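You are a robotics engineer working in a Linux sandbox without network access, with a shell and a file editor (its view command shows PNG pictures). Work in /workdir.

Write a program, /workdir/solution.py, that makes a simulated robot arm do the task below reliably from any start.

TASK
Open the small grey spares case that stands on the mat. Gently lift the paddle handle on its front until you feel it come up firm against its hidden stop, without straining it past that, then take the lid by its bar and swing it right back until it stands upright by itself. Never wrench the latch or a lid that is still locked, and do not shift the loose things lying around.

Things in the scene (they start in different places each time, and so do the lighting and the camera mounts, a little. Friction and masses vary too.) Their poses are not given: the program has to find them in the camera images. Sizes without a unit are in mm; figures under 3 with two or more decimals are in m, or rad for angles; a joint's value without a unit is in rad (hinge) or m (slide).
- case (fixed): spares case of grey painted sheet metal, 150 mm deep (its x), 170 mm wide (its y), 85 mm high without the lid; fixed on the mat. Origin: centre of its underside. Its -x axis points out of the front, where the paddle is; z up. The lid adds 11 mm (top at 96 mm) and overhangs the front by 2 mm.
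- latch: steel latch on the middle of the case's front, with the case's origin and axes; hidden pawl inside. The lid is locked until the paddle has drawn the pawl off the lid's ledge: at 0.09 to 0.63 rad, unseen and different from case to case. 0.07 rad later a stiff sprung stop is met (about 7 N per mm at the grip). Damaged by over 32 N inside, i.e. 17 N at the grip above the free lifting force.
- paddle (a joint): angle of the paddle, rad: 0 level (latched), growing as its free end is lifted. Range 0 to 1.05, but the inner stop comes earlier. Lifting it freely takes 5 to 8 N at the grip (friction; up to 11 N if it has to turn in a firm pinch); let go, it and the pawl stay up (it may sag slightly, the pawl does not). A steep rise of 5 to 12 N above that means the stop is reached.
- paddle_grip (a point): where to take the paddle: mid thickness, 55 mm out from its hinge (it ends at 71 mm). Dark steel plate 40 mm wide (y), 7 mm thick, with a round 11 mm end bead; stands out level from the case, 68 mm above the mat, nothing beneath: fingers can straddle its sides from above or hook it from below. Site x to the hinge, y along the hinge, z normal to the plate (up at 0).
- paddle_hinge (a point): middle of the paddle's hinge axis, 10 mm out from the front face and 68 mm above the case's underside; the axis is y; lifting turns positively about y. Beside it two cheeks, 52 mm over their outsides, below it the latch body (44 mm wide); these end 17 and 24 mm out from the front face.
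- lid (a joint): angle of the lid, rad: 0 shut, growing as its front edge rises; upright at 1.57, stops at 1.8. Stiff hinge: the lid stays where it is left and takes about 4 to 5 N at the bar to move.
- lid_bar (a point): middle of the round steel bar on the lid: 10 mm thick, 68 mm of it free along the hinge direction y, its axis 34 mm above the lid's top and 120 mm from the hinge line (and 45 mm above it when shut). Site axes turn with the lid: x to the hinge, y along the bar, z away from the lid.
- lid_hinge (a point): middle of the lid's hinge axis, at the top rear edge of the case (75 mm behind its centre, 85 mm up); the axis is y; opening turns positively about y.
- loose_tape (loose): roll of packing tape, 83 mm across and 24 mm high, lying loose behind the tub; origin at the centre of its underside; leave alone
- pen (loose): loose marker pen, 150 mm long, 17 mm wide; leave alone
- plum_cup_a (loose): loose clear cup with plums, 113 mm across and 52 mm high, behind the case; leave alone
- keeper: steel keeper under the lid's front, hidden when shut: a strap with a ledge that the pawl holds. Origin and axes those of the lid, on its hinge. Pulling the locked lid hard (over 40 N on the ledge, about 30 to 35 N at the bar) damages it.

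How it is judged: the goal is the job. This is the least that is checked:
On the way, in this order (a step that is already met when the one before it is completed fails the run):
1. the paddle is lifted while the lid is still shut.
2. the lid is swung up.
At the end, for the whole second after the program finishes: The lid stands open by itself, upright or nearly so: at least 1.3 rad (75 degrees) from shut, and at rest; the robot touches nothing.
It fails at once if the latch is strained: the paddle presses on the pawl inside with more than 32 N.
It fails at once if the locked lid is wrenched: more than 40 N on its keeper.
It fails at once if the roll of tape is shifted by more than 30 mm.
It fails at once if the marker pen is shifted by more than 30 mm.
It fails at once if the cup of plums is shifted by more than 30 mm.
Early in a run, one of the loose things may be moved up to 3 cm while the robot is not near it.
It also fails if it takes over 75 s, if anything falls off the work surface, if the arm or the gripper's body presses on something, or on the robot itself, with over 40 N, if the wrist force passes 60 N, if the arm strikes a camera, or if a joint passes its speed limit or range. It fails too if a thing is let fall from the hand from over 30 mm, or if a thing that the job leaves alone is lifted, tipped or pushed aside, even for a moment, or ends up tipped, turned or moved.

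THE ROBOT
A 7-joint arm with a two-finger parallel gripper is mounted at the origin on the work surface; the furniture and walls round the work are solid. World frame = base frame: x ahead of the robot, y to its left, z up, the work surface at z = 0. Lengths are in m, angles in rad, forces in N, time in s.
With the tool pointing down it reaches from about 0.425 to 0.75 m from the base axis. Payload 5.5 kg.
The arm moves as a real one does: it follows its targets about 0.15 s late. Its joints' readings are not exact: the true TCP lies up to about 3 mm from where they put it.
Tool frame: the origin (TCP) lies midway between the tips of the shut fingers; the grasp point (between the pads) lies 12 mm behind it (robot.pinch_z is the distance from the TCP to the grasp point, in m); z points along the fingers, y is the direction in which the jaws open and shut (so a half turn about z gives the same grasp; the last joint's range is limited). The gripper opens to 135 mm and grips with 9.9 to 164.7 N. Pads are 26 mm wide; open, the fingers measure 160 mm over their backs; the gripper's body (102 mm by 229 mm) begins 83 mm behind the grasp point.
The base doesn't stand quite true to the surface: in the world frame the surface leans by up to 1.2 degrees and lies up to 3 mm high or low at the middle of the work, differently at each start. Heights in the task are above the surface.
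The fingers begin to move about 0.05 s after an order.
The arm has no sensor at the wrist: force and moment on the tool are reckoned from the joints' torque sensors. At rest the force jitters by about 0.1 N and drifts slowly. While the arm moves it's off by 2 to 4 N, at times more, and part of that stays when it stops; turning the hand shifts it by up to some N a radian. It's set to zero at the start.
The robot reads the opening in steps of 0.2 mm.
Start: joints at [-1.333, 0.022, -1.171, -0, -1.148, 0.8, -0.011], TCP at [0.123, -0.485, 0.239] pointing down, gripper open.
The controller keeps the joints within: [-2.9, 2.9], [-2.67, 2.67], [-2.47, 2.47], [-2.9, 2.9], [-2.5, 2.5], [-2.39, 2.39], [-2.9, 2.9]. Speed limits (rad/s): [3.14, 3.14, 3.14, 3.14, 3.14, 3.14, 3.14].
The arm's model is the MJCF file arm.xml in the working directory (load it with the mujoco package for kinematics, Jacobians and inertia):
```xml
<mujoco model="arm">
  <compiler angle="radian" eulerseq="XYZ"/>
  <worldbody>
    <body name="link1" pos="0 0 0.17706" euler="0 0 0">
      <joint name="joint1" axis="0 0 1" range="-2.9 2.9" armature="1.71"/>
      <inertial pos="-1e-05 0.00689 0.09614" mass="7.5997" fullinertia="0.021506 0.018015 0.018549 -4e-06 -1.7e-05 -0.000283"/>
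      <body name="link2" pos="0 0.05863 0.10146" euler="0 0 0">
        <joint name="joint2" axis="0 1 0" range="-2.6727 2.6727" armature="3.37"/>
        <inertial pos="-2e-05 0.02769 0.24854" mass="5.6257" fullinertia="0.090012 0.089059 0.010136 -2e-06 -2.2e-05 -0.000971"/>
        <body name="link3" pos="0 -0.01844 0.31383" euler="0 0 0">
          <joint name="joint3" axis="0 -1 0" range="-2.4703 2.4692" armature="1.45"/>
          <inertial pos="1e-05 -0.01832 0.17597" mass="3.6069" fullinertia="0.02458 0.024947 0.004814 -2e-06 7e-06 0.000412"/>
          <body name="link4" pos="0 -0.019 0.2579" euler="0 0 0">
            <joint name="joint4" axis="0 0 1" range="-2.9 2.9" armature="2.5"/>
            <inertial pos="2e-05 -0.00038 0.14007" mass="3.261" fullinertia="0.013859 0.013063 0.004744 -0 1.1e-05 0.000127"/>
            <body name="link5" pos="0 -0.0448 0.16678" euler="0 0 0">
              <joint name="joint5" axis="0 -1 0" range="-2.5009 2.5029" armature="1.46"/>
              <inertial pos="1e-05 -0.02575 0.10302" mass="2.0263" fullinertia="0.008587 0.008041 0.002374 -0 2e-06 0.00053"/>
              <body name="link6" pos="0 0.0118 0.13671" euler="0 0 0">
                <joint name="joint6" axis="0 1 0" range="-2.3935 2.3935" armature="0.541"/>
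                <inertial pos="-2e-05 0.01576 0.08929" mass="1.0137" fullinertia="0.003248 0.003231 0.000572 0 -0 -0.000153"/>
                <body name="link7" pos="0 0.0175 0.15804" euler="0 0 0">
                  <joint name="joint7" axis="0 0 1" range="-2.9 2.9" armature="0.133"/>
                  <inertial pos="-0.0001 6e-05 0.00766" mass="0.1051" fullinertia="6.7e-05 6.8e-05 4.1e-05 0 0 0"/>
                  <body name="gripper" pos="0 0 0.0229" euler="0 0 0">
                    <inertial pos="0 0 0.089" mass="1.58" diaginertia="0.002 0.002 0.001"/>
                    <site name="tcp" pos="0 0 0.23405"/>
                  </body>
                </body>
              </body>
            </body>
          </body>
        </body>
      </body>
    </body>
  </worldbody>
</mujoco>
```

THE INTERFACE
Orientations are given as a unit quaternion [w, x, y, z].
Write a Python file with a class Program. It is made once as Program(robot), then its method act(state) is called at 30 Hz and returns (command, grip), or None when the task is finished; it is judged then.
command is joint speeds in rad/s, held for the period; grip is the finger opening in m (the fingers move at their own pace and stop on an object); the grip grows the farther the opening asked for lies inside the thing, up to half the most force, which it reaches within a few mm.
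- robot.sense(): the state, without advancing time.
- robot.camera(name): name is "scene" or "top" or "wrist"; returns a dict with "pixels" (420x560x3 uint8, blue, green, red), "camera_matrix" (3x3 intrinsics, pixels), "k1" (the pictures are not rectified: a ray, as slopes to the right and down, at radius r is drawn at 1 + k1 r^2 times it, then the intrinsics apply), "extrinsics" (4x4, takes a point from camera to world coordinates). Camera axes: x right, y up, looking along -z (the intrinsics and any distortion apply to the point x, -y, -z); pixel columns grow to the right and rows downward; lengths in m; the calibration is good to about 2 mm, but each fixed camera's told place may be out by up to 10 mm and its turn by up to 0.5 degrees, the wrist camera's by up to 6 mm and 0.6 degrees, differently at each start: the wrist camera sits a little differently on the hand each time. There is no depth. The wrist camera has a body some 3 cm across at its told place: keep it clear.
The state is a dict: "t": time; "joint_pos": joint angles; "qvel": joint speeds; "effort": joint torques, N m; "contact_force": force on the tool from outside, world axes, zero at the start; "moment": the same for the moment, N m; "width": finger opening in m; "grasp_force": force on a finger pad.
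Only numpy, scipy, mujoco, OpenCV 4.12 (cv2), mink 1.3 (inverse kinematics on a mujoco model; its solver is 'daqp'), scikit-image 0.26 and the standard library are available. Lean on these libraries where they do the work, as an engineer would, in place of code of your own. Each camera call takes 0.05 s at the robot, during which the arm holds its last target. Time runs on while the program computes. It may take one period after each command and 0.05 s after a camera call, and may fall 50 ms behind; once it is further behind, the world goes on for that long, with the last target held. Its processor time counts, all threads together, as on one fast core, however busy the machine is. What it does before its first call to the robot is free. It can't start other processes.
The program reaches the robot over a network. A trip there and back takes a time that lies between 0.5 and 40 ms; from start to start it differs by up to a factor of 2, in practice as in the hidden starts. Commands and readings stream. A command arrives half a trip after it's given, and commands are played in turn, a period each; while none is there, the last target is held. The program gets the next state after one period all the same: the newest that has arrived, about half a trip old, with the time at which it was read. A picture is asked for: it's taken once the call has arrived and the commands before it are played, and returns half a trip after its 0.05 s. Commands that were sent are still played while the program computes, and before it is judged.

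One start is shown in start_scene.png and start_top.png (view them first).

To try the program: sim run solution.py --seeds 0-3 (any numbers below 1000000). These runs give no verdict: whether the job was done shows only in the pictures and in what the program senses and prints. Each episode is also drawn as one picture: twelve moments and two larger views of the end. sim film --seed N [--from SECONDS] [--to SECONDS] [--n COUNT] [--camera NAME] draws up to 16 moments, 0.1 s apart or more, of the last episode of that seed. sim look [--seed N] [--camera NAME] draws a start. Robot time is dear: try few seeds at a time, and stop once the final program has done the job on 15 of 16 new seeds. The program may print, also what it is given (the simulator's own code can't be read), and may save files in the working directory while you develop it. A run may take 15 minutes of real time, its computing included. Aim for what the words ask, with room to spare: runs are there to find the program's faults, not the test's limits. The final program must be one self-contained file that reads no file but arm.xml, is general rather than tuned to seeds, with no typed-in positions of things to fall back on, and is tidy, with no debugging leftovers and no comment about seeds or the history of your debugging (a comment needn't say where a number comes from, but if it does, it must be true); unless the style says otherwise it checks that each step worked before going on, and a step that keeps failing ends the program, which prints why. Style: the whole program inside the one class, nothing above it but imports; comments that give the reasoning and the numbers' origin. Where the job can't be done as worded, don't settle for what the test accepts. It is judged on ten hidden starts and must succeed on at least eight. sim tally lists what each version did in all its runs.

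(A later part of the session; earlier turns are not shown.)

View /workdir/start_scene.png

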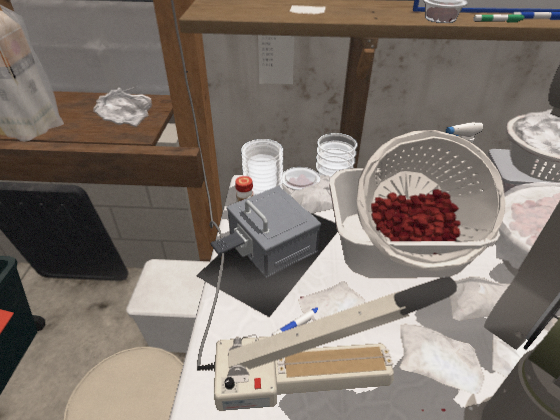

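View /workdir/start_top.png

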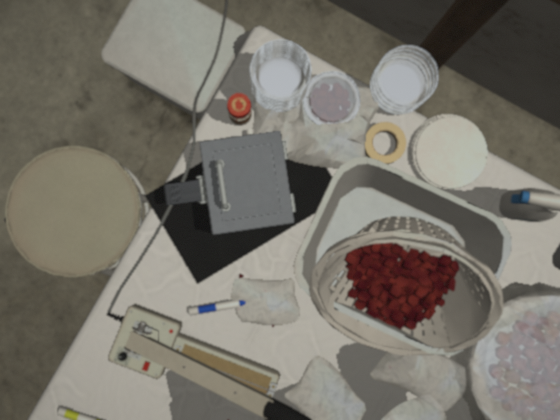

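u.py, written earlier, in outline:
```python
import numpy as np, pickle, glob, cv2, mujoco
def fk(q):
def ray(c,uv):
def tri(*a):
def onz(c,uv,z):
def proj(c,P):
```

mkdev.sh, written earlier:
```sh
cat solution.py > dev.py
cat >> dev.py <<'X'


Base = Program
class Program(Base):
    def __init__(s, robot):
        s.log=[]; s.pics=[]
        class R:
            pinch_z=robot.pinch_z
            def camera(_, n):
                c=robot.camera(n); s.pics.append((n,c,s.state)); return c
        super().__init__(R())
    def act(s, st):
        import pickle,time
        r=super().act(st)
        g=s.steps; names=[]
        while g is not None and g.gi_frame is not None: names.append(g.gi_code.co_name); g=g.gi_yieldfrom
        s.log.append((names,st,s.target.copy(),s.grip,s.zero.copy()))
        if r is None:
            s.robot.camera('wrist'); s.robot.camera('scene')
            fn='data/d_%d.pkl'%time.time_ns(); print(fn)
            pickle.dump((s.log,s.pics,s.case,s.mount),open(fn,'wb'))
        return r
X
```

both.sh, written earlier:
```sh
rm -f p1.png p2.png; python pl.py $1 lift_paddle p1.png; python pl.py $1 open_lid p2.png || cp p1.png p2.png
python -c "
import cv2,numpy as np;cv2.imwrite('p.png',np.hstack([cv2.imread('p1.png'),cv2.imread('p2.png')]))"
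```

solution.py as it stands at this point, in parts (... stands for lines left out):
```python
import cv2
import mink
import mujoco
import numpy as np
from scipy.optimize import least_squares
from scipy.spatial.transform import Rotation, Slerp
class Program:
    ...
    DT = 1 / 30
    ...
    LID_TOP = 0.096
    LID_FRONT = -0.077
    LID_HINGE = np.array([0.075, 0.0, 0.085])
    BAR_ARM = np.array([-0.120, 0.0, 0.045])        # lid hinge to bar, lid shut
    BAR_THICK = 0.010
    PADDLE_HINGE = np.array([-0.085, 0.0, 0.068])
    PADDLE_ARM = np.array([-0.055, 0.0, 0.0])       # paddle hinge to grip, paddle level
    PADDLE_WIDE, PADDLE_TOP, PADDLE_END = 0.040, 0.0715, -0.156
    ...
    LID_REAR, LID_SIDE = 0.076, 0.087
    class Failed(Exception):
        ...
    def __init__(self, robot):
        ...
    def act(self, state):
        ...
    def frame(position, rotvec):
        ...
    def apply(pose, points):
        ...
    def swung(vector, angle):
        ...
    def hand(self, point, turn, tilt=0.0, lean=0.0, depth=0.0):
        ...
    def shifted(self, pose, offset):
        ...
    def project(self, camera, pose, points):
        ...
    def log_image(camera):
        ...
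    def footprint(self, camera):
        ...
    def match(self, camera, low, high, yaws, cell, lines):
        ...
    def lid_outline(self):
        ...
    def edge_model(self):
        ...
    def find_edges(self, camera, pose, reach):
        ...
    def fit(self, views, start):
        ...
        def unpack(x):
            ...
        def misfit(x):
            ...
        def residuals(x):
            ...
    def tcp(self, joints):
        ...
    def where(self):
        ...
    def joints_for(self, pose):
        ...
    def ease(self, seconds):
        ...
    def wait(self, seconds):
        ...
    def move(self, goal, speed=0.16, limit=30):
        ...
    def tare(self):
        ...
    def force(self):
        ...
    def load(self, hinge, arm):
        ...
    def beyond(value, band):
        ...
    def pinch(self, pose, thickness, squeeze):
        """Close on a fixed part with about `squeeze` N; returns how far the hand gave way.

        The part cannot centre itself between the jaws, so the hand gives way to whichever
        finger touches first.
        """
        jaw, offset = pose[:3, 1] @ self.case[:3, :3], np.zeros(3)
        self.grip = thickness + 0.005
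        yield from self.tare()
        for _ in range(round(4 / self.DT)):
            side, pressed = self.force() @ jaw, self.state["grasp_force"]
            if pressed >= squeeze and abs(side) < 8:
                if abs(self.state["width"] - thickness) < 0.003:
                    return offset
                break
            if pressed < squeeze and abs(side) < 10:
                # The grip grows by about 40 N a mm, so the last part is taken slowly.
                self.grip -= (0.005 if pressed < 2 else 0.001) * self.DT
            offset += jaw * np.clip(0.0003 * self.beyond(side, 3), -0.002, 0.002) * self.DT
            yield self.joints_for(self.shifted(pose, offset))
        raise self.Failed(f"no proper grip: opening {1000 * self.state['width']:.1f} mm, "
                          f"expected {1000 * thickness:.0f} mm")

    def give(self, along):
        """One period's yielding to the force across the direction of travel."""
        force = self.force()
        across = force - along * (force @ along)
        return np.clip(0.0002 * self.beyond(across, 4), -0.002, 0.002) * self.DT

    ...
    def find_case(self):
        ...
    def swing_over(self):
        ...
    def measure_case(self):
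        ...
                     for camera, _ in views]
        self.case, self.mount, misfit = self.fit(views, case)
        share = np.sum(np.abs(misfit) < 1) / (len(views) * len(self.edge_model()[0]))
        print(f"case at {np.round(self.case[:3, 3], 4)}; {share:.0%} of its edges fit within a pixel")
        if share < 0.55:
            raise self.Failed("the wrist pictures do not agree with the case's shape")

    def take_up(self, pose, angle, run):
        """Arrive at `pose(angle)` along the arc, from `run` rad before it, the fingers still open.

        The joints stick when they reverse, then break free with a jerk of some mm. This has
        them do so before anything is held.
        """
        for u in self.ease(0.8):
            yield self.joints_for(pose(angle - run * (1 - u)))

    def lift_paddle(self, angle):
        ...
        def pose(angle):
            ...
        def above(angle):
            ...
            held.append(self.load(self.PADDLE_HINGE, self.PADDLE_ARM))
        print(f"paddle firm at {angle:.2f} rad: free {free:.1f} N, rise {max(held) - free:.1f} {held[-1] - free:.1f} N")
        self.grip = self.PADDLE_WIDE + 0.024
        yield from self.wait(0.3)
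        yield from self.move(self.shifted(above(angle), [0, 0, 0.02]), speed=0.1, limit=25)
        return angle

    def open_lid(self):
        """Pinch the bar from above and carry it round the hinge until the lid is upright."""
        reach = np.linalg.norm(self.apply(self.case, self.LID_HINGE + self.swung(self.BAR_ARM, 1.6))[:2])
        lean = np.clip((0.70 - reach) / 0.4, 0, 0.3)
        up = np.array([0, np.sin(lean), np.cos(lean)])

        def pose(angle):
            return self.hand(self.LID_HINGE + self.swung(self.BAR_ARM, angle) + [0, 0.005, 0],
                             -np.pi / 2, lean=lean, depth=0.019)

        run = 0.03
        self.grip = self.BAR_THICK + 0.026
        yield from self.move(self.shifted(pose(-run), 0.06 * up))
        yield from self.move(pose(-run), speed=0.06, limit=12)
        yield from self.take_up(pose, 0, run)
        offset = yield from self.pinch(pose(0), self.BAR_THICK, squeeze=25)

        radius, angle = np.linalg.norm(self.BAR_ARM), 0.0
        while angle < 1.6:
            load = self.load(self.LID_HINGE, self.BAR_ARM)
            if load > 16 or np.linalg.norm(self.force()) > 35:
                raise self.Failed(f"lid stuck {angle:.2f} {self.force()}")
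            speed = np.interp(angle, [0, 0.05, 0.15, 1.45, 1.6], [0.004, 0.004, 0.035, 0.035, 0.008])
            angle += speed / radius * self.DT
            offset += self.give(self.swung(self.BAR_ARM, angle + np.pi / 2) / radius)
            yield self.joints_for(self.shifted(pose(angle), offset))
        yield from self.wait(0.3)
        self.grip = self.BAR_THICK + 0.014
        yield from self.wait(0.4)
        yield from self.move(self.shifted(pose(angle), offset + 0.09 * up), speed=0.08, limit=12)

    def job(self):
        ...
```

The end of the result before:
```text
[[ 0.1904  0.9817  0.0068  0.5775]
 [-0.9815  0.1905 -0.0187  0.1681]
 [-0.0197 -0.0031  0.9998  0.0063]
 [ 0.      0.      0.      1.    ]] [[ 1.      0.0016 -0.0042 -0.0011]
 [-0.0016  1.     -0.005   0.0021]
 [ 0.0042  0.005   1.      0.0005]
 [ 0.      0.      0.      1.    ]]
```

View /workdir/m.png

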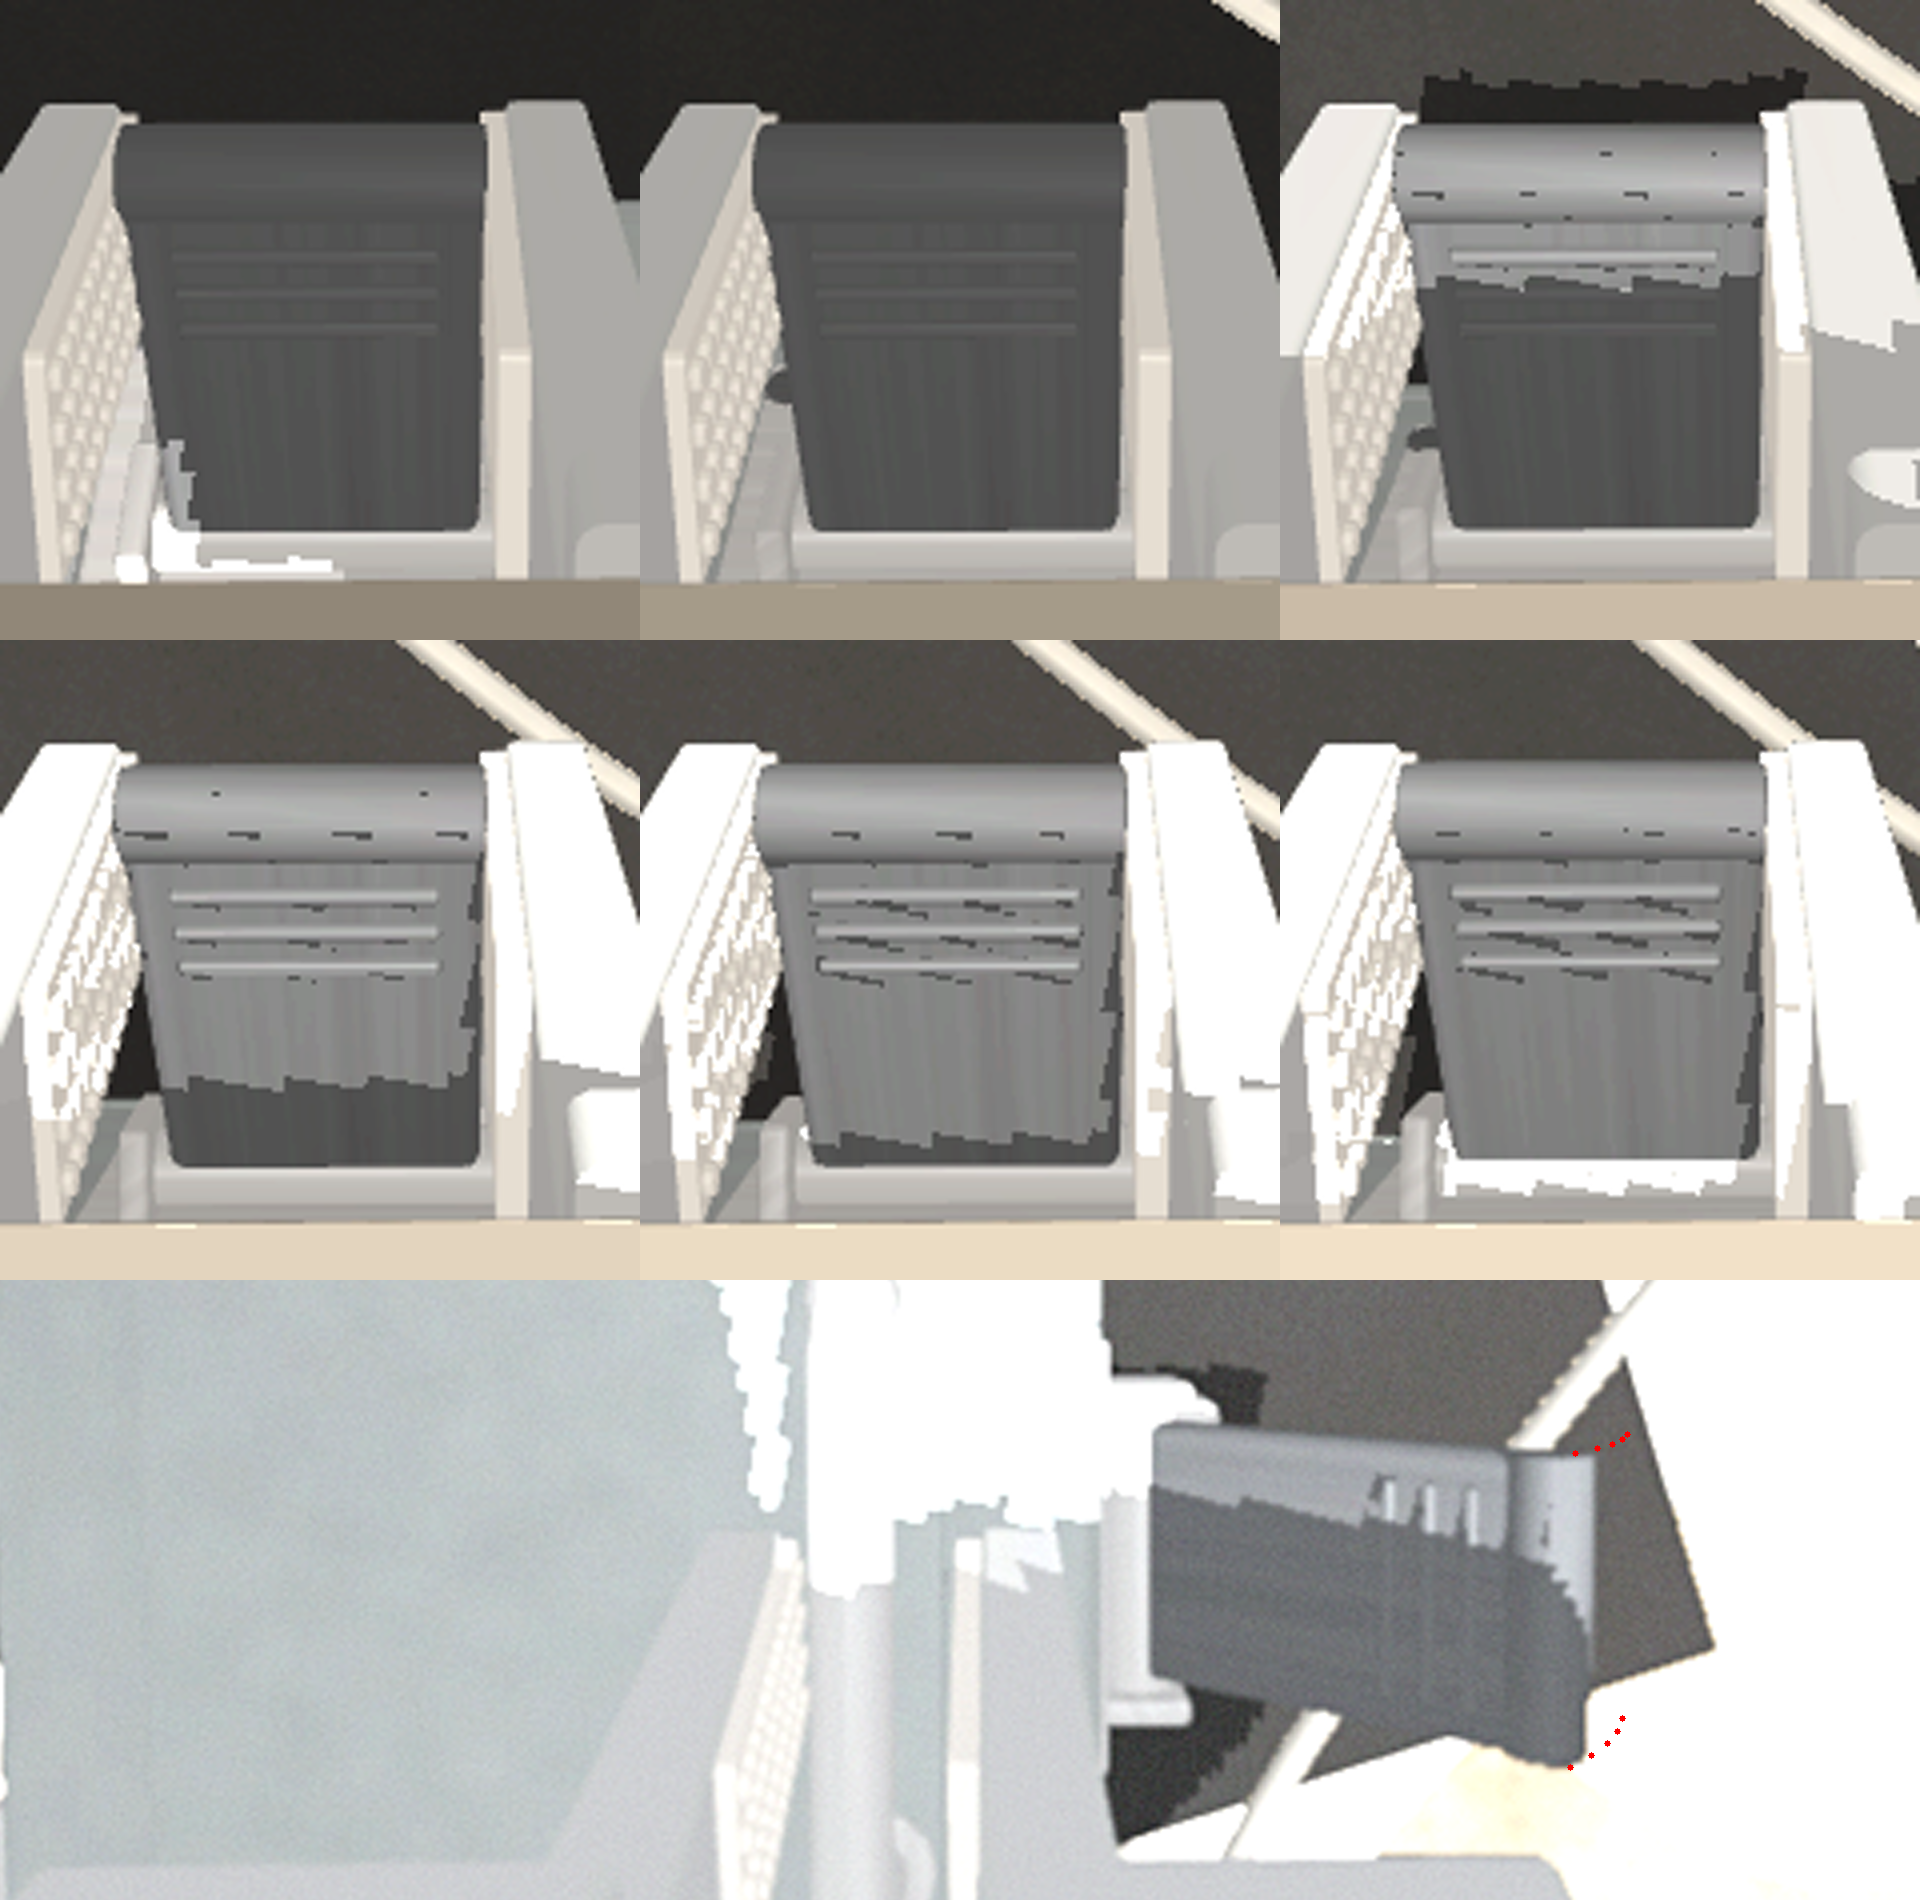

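```bash
cd /workdir; cat > an.py <<'E'
from u import *
import sys
log,pics,case,mount=pickle.load(open(sorted(glob.glob('data/d_*'))[int(sys.argv[1])],'rb'));Ci=np.linalg.inv(case)
I=[i for i,l in enumerate(log) if l[0][-1:]==['lift_paddle']];L=log[I[0]-5:I[-1]+12];t=[l[1]['t'] for l in L]
H=np.array([-.085,0,.068]);out=[]
for l in L:
  F=(l[1]['contact_force']-l[4][:3])@case[:3,:3];M=(l[1]['moment']-l[4][3:])@case[:3,:3]
  T=Ci@fk(l[1]['joint_pos']);Tc=Ci@fk(l[2]);th=np.arctan2(-T[0,2],-T[2,2])+.35;thc=np.arctan2(-Tc[0,2],-Tc[2,2])+.35
  tan=np.array([np.sin(th),0,np.cos(th)]);rad=np.array([-np.cos(th),0,np.sin(th)])
  W=(T@[0,0,-.25695,1])[:3];g=(T@[0,0,-.0155,1])[:3];gc=(Tc@[0,0,-.0155,1])[:3]
  nom=lambda a:H+.055*np.array([-np.cos(a),0,np.sin(a)])
  o=(g-nom(th))*1e3;oc=(gc-nom(thc))*1e3
  out.append([-(M+np.cross(W-H,F))[1]/.055,-F@tan,-(M+np.cross(W-g,F))[1]/.055,F@rad,F[1],th,thc,o[0],o[2],oc[0],oc[2],o@tan,o@rad])
o=np.array(out)
plot([('load,Ft,twist',t,o[:,:3]),('Frad,Fy',t,o[:,3:5]),('th',t,o[:,5:7]),('off x z, cmd x z',t,o[:,7:11]),('off tan rad',t,o[:,11:])],'p.png')
E
python an.py -1
```

View /workdir/p.png

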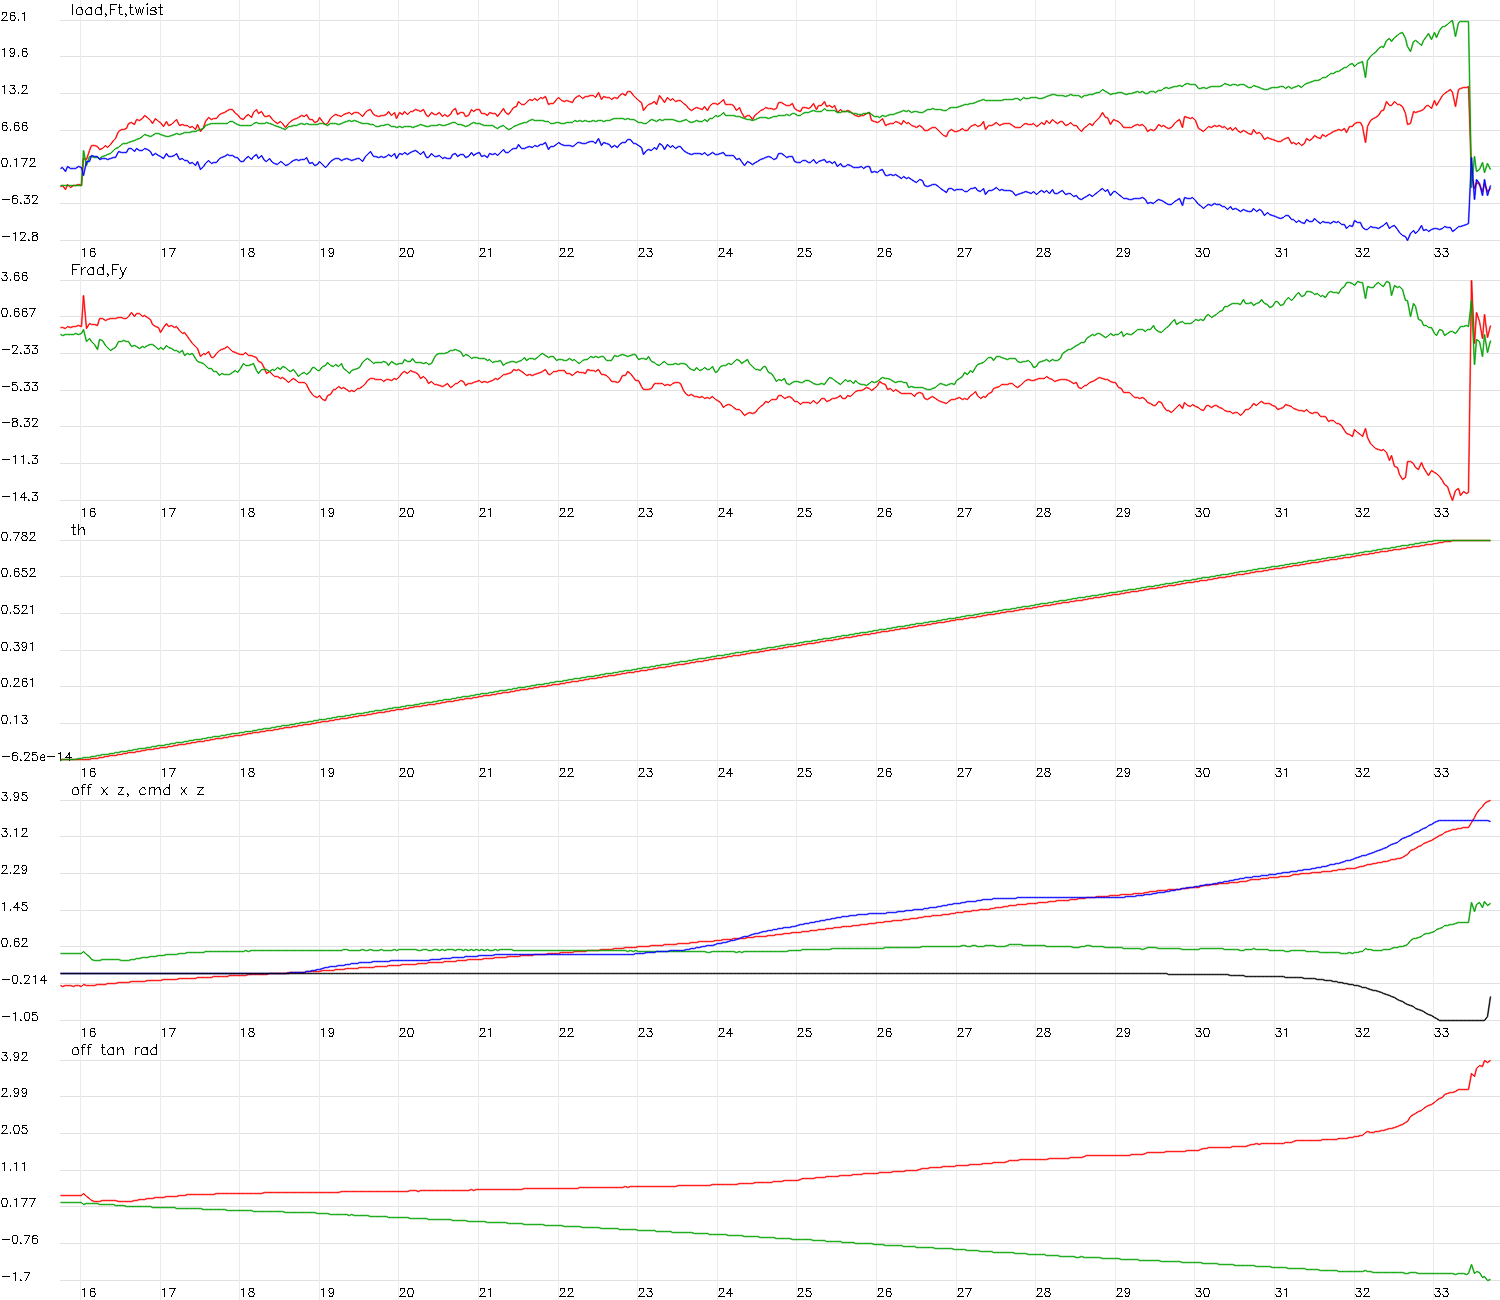

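```bash
cd /workdir; cp solution.py corot.py; python - <<'E'
s=open('solution.py').read()
a=s.index("    def take_up");b=s.index("    def open_lid")
s=s[:a]+'''    def take_up(self, pose):
        """Come down to just short of a pose, then rise into it the way the work will go.

        The joints stick when they reverse, then break free with a jerk of some mm. This has
        them do so before anything is held.
        """
        short = self.shifted(pose, [-0.004, 0, -0.004])
        yield from self.move(short, speed=0.07, limit=12)
        yield from self.move(pose, speed=0.007, limit=12)

    def lift_paddle(self, angle):
        """Lift the paddle from about `angle` until it comes up firm; returns the angle reached."""
        radius, start = 0.0655, angle
        arm = np.array([-radius, 0, 0])

        def pose(angle):
            return self.hand(self.PADDLE_HINGE + self.swung(arm, angle) - [0.005, 0, 0], np.pi, depth=0.020)

        self.grip = self.PADDLE_WIDE + 0.024
        yield from self.move(self.shifted(pose(start), [0, 0, 0.10 - radius * np.sin(start)]))
        yield from self.take_up(pose(start))
        offset = yield from self.pinch(pose(start), self.PADDLE_WIDE, squeeze=40)

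        angles, loads = [], []
        while True:
            angles.append(angle)
            loads.append(self.load(self.PADDLE_HINGE, self.PADDLE_ARM))
            behind = (angle - np.array(angles)) * radius
            past = np.array(loads)[(behind > 0.002) & (behind < 0.006) & (np.array(angles) > start + 0.03)]
            free = np.median(past) if len(past) > 5 else 8.0
            if np.mean(loads[-2:]) > min(free + 6.5, 18):
                break
            if angle > 0.85:
                raise self.Failed("the paddle met no stop")
            angle += 0.0028 / radius * self.DT
            offset += self.give(self.swung([0, 0, 1], angle))
            yield self.joints_for(self.shifted(pose(angle), offset))
        held = []
        for _ in range(8):
            yield self.target
            held.append(self.load(self.PADDLE_HINGE, self.PADDLE_ARM))
        print(f"paddle firm at {angle:.2f} rad: free {free:.1f} N, rise {max(held) - free:.1f} {held[-1] - free:.1f} N")
        self.grip = self.PADDLE_WIDE + 0.024
        yield from self.wait(0.3)
        yield from self.move(self.shifted(pose(angle), [0, 0, 0.12 - radius * np.sin(angle)]), speed=0.1, limit=25)
        return angle

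'''+s[b:]
s=s.replace('''        run = 0.03
''','').replace('''self.shifted(pose(-run), 0.06 * up))
        yield from self.move(pose(-run), speed=0.06, limit=12)
        yield from self.take_up(pose, 0, run)''','''self.shifted(pose(0), 0.06 * up))
        yield from self.take_up(pose(0))''')
s=s.replace('''        force = self.force()
        across = force - along * (force @ along)
        return np.clip(0.0002 * self.beyond(across, 4), -0.002, 0.002) * self.DT
''','''        across = np.array([np.cross([0, 1, 0], along), [0, 1, 0]])
        return np.clip(0.0002 * self.beyond(across @ self.force(), 4), -0.002, 0.002) @ across * self.DT
''')
s=s.replace("pressed >= squeeze and abs(side) < 8","pressed >= squeeze").replace("if pressed < squeeze and abs(side) < 10:","if abs(side) < 20:").replace("np.clip(0.0003 * self.beyond(side, 3), -0.002, 0.002)","np.clip(0.0005 * self.beyond(side, 4), -0.004, 0.004)").replace("range(round(4 / self.DT))","range(round(6 / self.DT))")
open('solution.py','w').write(s)
E
sh mkdev.sh; sim run dev.py --seeds 0; sh both.sh -1
```

View /workdir/p.png

View /workdir/pics/film_7_0.png

```text
seed 0: ran (37.49 s, 0.99 s of it while the program computed)
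  peaks (forces smoothed over 0.04 s; joint_speed as a share of its limit): {'wrist_N': 13.06, 'joint_speed': 0.64}
  printed:
    case at [0.5775 0.1681 0.0063]; 93% of its edges fit within a pixel
    Stopped: the paddle met no stop
    data/d_1799226564260589549.pkl
seed 0 drawn, picture: /workdir/pics/film_7_0.png
1 run
Traceback (most recent call last):
  File "/workdir/pl.py", line 6, in <module>
    i0=[i for i,l in enumerate(L) if 'pinch' in l[0]][0];L=L[i0:];t=[l[1]['t'] for l in L]
       ~~~~~~~~~~~~~~~~~~~~~~~~~~~~~~~~~~~~~~~~~~~~~~^^^
IndexError: list index out of range
```

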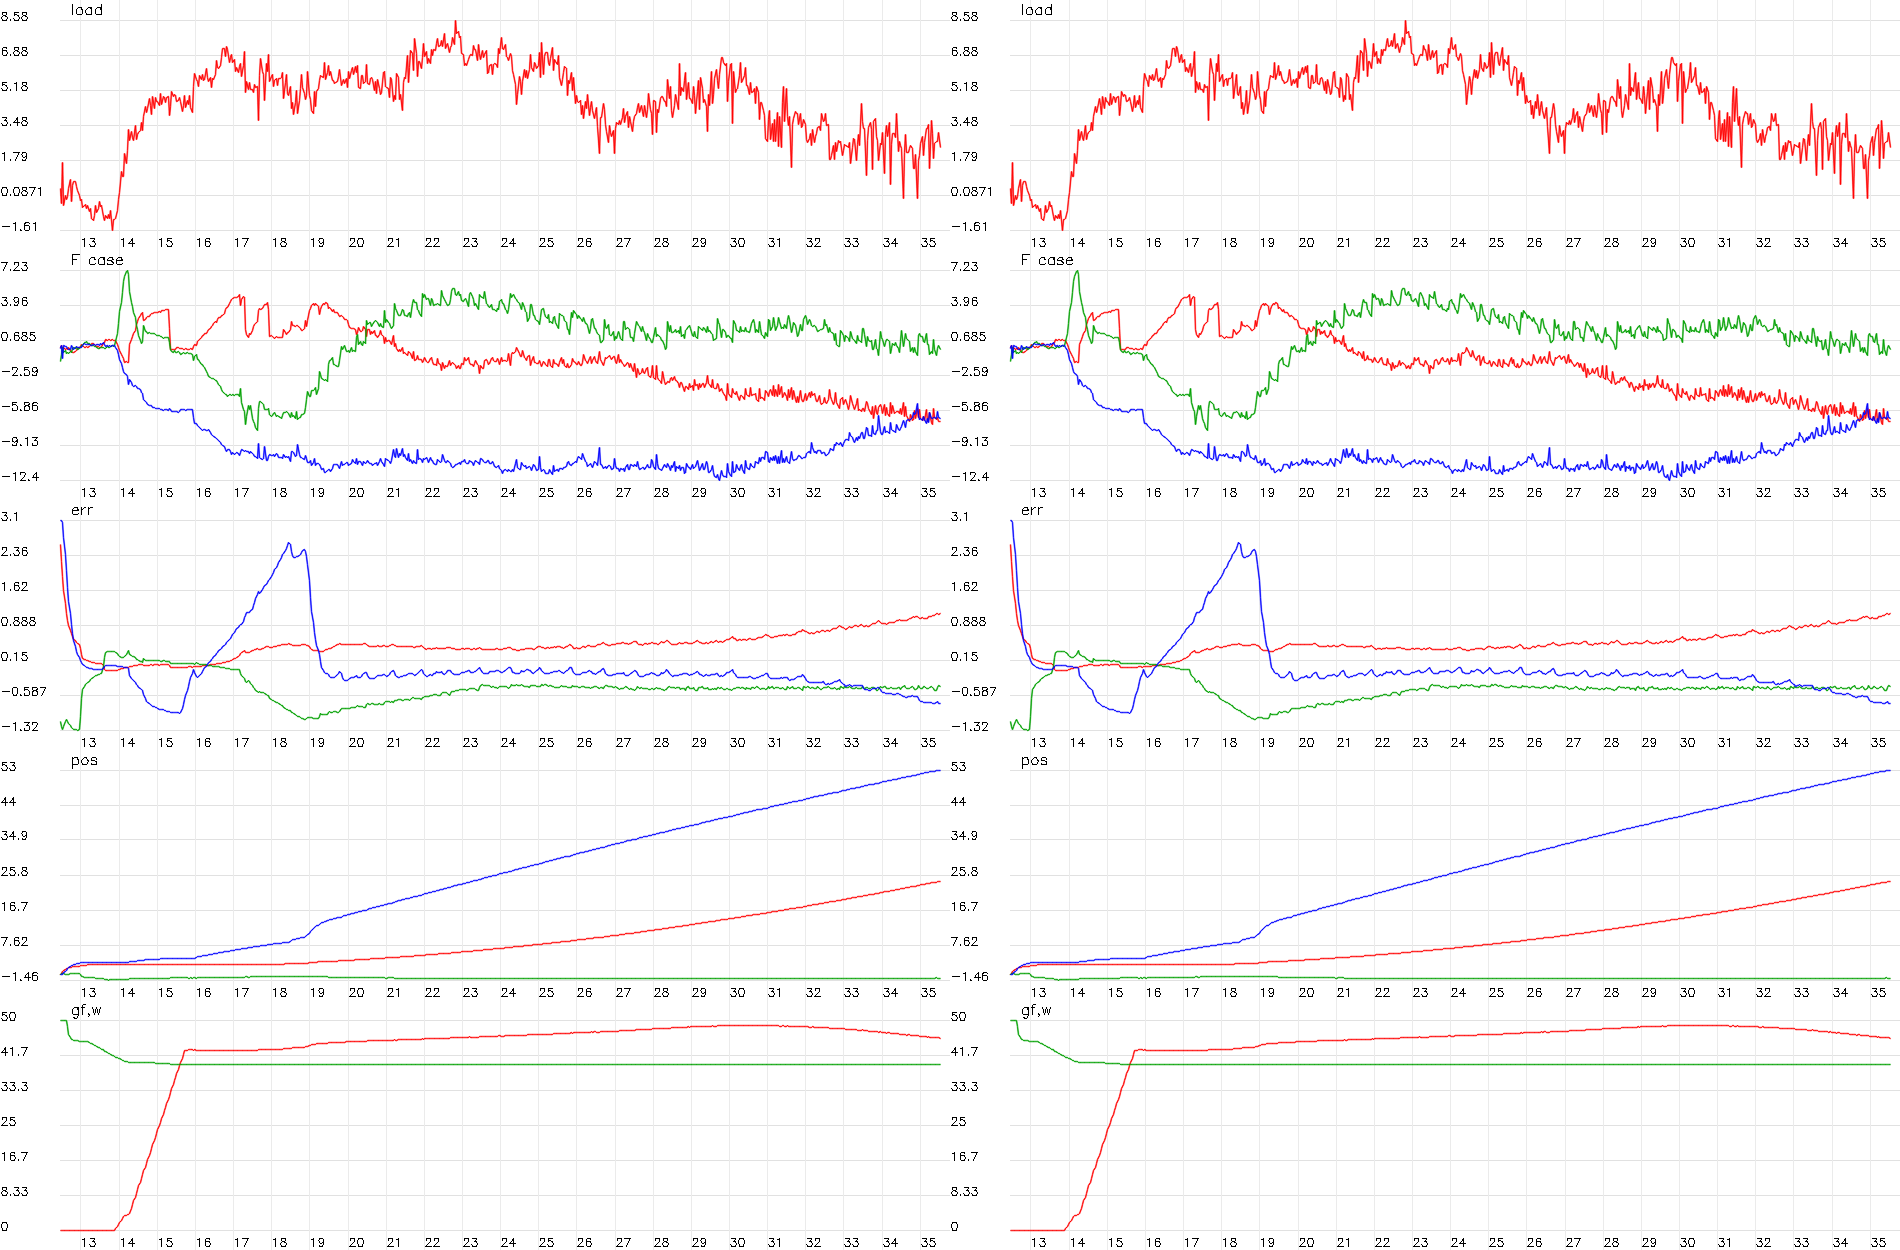

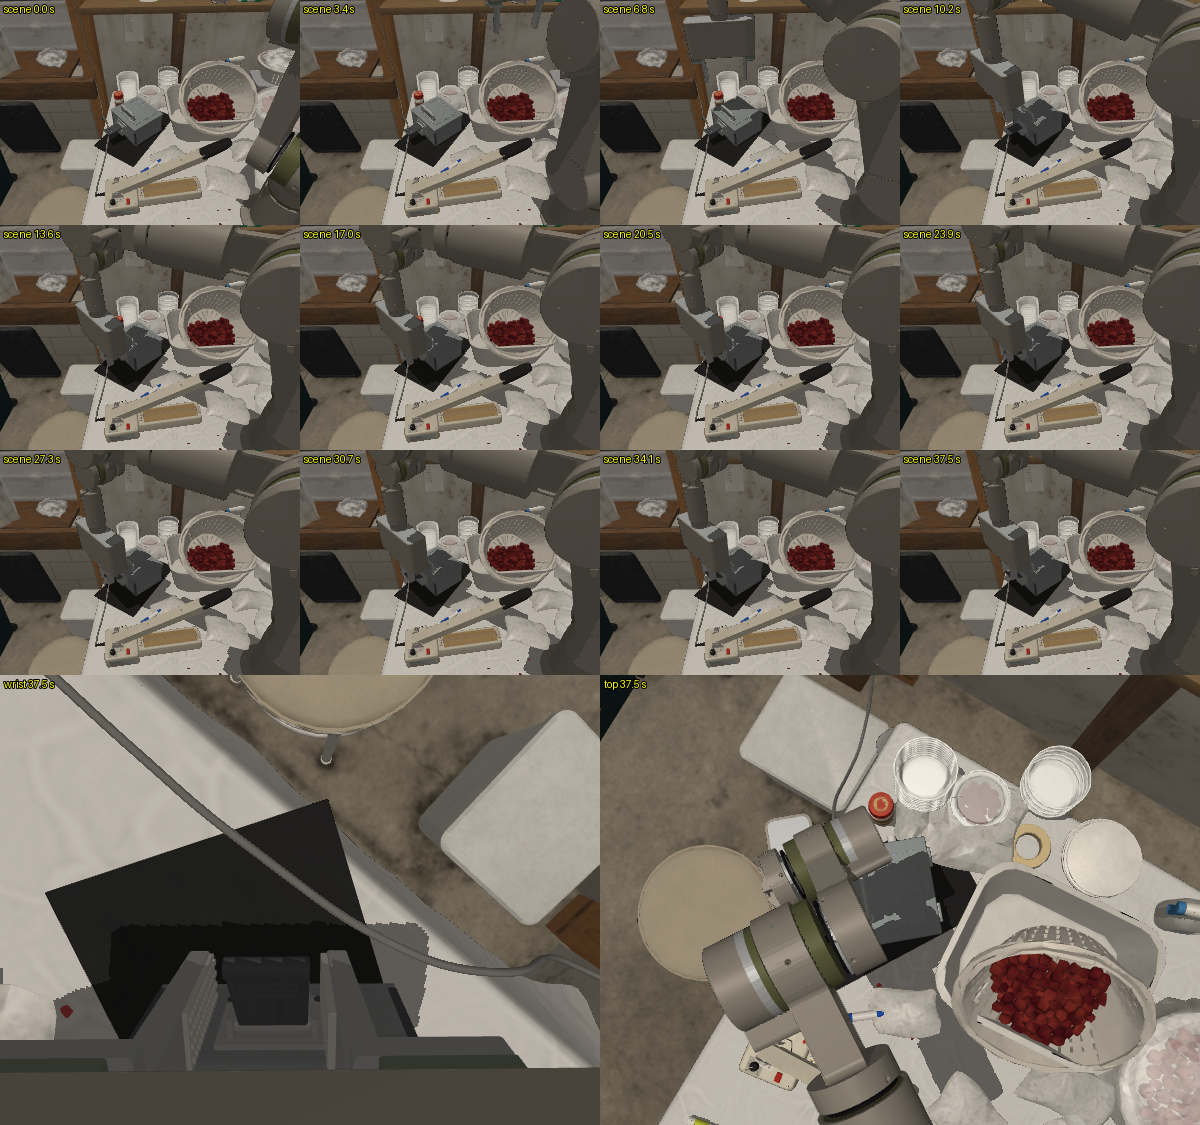

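```bash
cd /workdir; python -c "
from u import *
log,pics,case,mount=pickle.load(open(sorted(glob.glob('data/d_*'))[-1],'rb'))
c=dict(pics[-2][1]);c['extrinsics']=np.linalg.inv(case)@c['extrinsics']@mount
print((np.linalg.inv(case)@fk(log[-1][1]['joint_pos']))[:3,3])
for a in np.arange(0.4,.9,.1): print(a,proj(c,[[-.085-.0655*np.cos(a)-.0055*.95,s,.068+.0655*np.sin(a)-.0015] for s in (-.02,.02)]).ravel())
print(c['pixels'][255:275,230:270].mean((1,2)).round())
S=[]
for k in (-1,-2):
  log,pics,case,mount=pickle.load(open(sorted(glob.glob('data/d_*'))[k],'rb'));Ci=np.linalg.inv(case)
  L=[l for l in log if 'lift_paddle' in l[0] and 16<l[1]['t']<33.3];t=[l[1]['t'] for l in L]
  F=np.array([(l[1]['contact_force']-l[4][:3])@case[:3,:3] for l in L]);M=np.array([(l[1]['moment']-l[4][3:])@case[:3,:3] for l in L])
  W=np.array([(Ci@fk(l[1]['joint_pos'])@[0,0,-.25695,1])[:3] for l in L]);tt=np.arange(16.1,33.2,1/30)
  S.append(np.interp(tt,t,-(M+np.cross(W-[-.085,0,.068],F))[:,1]/.055))
plot([('bead, corot',tt,np.array(S).T),('diff',tt,S[1]-S[0]),('q corot',t,[l[2]-L[0][2] for l in L]),('qerr',t,[1e3*(l[2]-l[1]['joint_pos']) for l in L])],'p.png',H=330)
"
```

View /workdir/p.png

```text
[-0.1323 -0.0002  0.0989]
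0.4 [205.6787 239.4153 283.2271 239.1666]
0.5 [204.1581 248.9163 283.501  248.648 ]
0.6 [202.7257 259.6844 283.7645 259.3942]
0.7 [201.4121 271.6136 284.0125 271.2995]
0.7999999999999999 [200.2475 284.5552 284.2395 284.2154]
[30. 30. 30. 30. 30. 29. 30. 43. 58. 67. 68. 67. 65. 59. 57. 58. 58. 60. 61. 62.]
```

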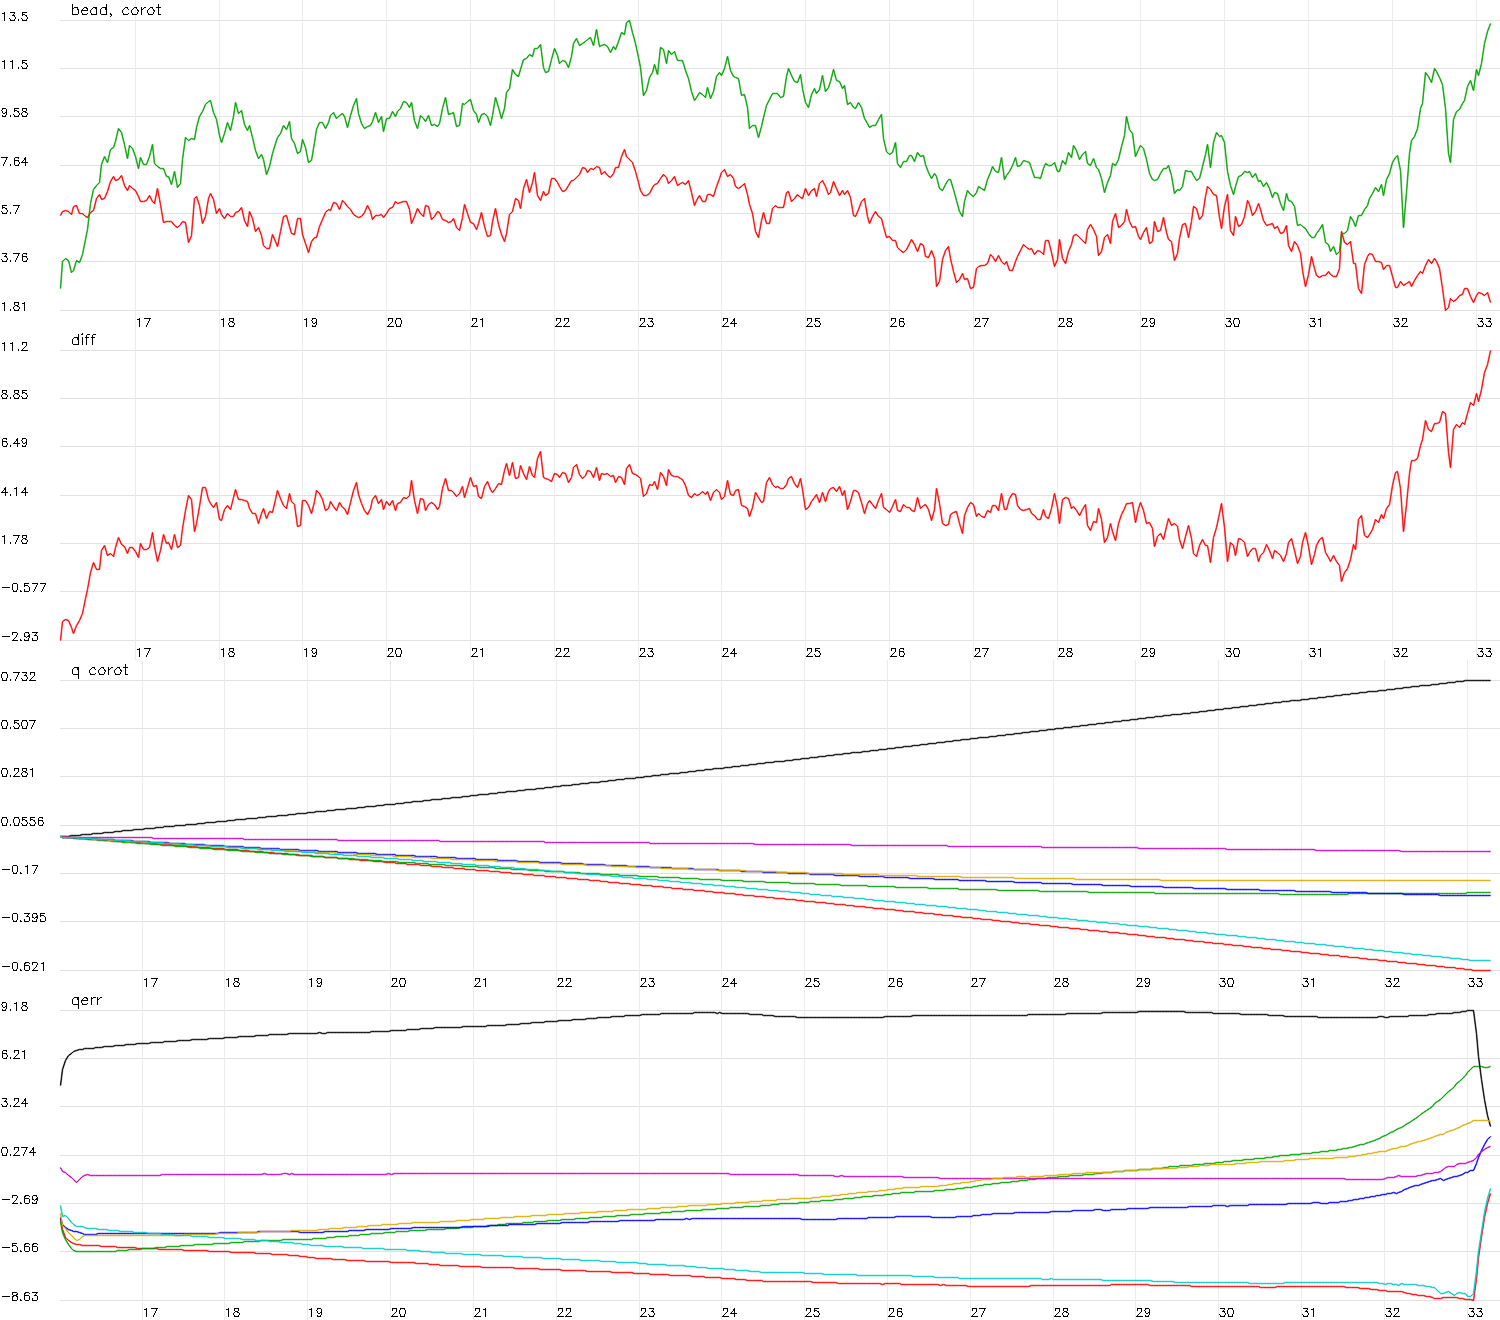

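```bash
cd /workdir; cat > nul.py <<'E'
from u import *
from corot import Program
import mink
P=Program(None)
q0=np.array([-1.333, 0.15, -.65, -0, -1.08, 1.25, -0.011])
def go(pose,n=150):
    from scipy.spatial.transform import Rotation as R,Slerp
    s=P.tcp(P.target);sl=Slerp([0,1],R.from_matrix([s[:3,:3],pose[:3,:3]]))
    for u in np.linspace(0,1,n): P.target=P.joints_for(P.frame(s[:3,3]+u*(pose[:3,3]-s[:3,3]),sl(u).as_rotvec()))
for c in [(.578,.168,281),(.53,.25,303),(.62,.15,271),(.61,.24,271),(.54,.15,300)]:
  P.case=P.frame([c[0],c[1],0],[0,0,np.radians(c[2])])
  pose=lambda a:P.hand(P.PADDLE_HINGE+P.swung(P.PADDLE_ARM,a),np.pi,tilt=a-.4,depth=.0155)
  print(c)
  for k in (None,-.4,-.6,.3):
    P.target=q0.copy();P.target[0]=.3;go(P.hand(np.array([0,0,.25]),np.pi));go(pose(0));q=P.target.copy();V=[];Q=[]
    for a in np.arange(0,.76,.01):
      J=np.zeros((6,7));fk(q);mujoco.mj_comPos(m,d);mujoco.mj_jacSite(m,d,J[:3],J[3:],0)
      w=P.case[:3,1];tw=np.r_[np.cross(w,fk(q)[:3,3]-P.apply(P.case,P.PADDLE_HINGE)),w]
      v=np.linalg.pinv(J)@tw;n=np.linalg.svd(J)[2][-1]
      if k is not None: v+=n*(k-v[1])/n[1]
      q=q+.01*v;V.append(v);Q.append(q)
    print('  ',k,np.round(V[0],2),np.round(V[-1],2),np.round(Q[-1],2))
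  print('   null',np.round(n/n[1],2))
E
python nul.py
```

```text
(0.578, 0.168, 281)
   None [-0.54 -0.76 -0.52  0.75 -0.11 -0.59 -0.42] [-0.88 -0.02 -0.24  1.01 -0.1  -0.01 -0.88] [ 0.18  0.29 -1.25  0.36 -0.95  0.64  1.57]
   -0.4 [-0.49 -0.4   0.14  0.74 -1.28 -1.44 -0.48] [-0.84 -0.4  -0.88  1.    1.12  0.95 -0.91] [ 0.18  0.32 -1.21  0.36 -1.03  0.58  1.57]
   -0.6 [-0.52 -0.6  -0.23  0.75 -0.63 -0.96 -0.45] [-0.4  -0.6  -1.93  1.06  5.15  4.04 -0.94] [ 0.22  0.17 -1.52  0.36 -0.3   1.15  1.56]
   0.3 [-0.39  0.3   1.45  0.72 -3.55 -3.11 -0.6 ] [-0.85  0.3   0.08  1.05 -0.71 -0.72 -0.59] [ 0.18  0.85 -0.43  0.37 -2.2  -0.35  1.66]
   null [ 0.07  1.    1.48  0.05 -1.61 -1.19  0.24]
(0.53, 0.25, 303)
   None [-0.67 -0.58 -0.2   0.81 -0.04 -0.32 -0.68] [-0.87  0.27  0.09  0.92 -0.06  0.26 -0.78] [ 0.33  0.27 -1.27  0.35 -1.    0.68  1.35]
   -0.4 [-0.65 -0.4   0.1   0.81 -0.62 -0.78 -0.69] [ -2.12  -0.4    3.57   0.64 -17.86 -13.2   -0.74] [ 0.39  0.1  -1.64  0.36 -0.08  1.39  1.34]
   -0.6 [-0.68 -0.6  -0.24  0.81  0.04 -0.26 -0.67] [ 1.36 -0.6  -0.17 -1.17  0.12 -0.48  2.52] [ 1.39 -0.05 -3.32 -0.41  6.66  6.38  2.73]
   0.3 [-0.54  0.3   1.28  0.81 -2.93 -2.6  -0.77] [-0.9   0.3   0.12  0.96 -0.06  0.24 -0.65] [ 0.32  0.63 -0.74  0.36 -1.89 -0.05  1.4 ]
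   null [ 0.04  1.    1.39  0.04 -2.   -1.65  0.18]
(0.62, 0.15, 271)
   None [-0.46 -0.91 -0.8   0.76 -0.27 -0.86 -0.24] [-0.82 -0.19 -0.45  1.04 -0.11 -0.21 -0.88] [ 0.14  0.38 -1.16  0.36 -0.88  0.67  1.7 ]
   -0.4 [-0.39 -0.4   0.22  0.72 -1.81 -1.9  -0.35] [-0.86 -0.4  -0.84  1.03  0.38  0.09 -0.87] [ 0.13  0.53 -0.91  0.36 -1.31  0.34  1.72]
   -0.6 [-0.42 -0.6  -0.18  0.74 -1.21 -1.49 -0.31] [-0.75 -0.6  -1.19  1.03  1.37  0.93 -0.93] [ 0.15  0.37 -1.17  0.36 -0.86  0.69  1.7 ]
   0.3 [-0.3   0.3   1.62  0.68 -3.92 -3.31 -0.49] [-0.79  0.3   0.13  1.09 -1.   -1.17 -0.4 ] [ 0.14  1.06 -0.07  0.38 -2.2  -0.27  1.84]
   null [ 0.02  1.    1.71  0.1  -0.88 -0.23  0.3 ]
(0.61, 0.24, 271)
   None [-0.38 -1.21 -1.23  0.76 -0.66 -1.4  -0.06] [-0.78 -0.38 -0.67  1.05 -0.12 -0.42 -0.9 ] [ 0.29  0.42 -1.12  0.35 -0.83  0.67  1.84]
   -0.4 [-0.28 -0.4   0.41  0.68 -2.71 -2.63 -0.24] [-0.83 -0.4  -0.86  1.03 -0.26 -0.75 -0.79] [ 0.27  0.72 -0.62  0.35 -1.61  0.09  1.89]
   -0.6 [-0.31 -0.6   0.01  0.7  -2.2  -2.33 -0.2 ] [-0.82 -0.6  -1.12  1.03  0.36 -0.16 -0.89] [ 0.27  0.57 -0.86  0.35 -1.28  0.33  1.86]
   0.3 [-0.2   0.3   1.83  0.61 -4.48 -3.7  -0.4 ] [-0.76  0.3   0.22  1.12 -1.25 -1.54 -0.22] [ 0.28  1.25  0.28  0.39 -2.18 -0.14  2.03]
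   null [-0.02  1.    1.84  0.16 -0.07  0.72  0.33]
(0.54, 0.15, 300)
   None [-0.76 -0.51 -0.06  0.83 -0.02 -0.22 -0.83] [-0.87  0.42  0.24  0.86 -0.05  0.39 -0.75] [ 0.16  0.21 -1.34  0.34 -1.04  0.67  1.24]
   -0.4 [-0.75 -0.4   0.11  0.83 -0.38 -0.52 -0.84] [ 1.83 -0.4   0.22  0.15  0.37  1.02  2.01] [ -3.14  -0.05  11.06  -0.33 -54.53 -39.74   1.4 ]
   -0.6 [-0.78 -0.6  -0.2   0.83  0.26  0.01 -0.83] [-0.79 -0.6  -1.57  0.79  4.43  4.13 -0.87] [ 0.09 -0.21 -1.71  0.33 -0.76  1.02  1.18]
   0.3 [-0.64  0.3   1.18  0.84 -2.6  -2.36 -0.88] [-0.9   0.3   0.11  0.88  0.27  0.68 -0.69] [ 0.15  0.48 -0.95  0.35 -1.74  0.09  1.26]
   null [ 0.02  1.    1.33  0.03 -2.21 -1.91  0.14]
```

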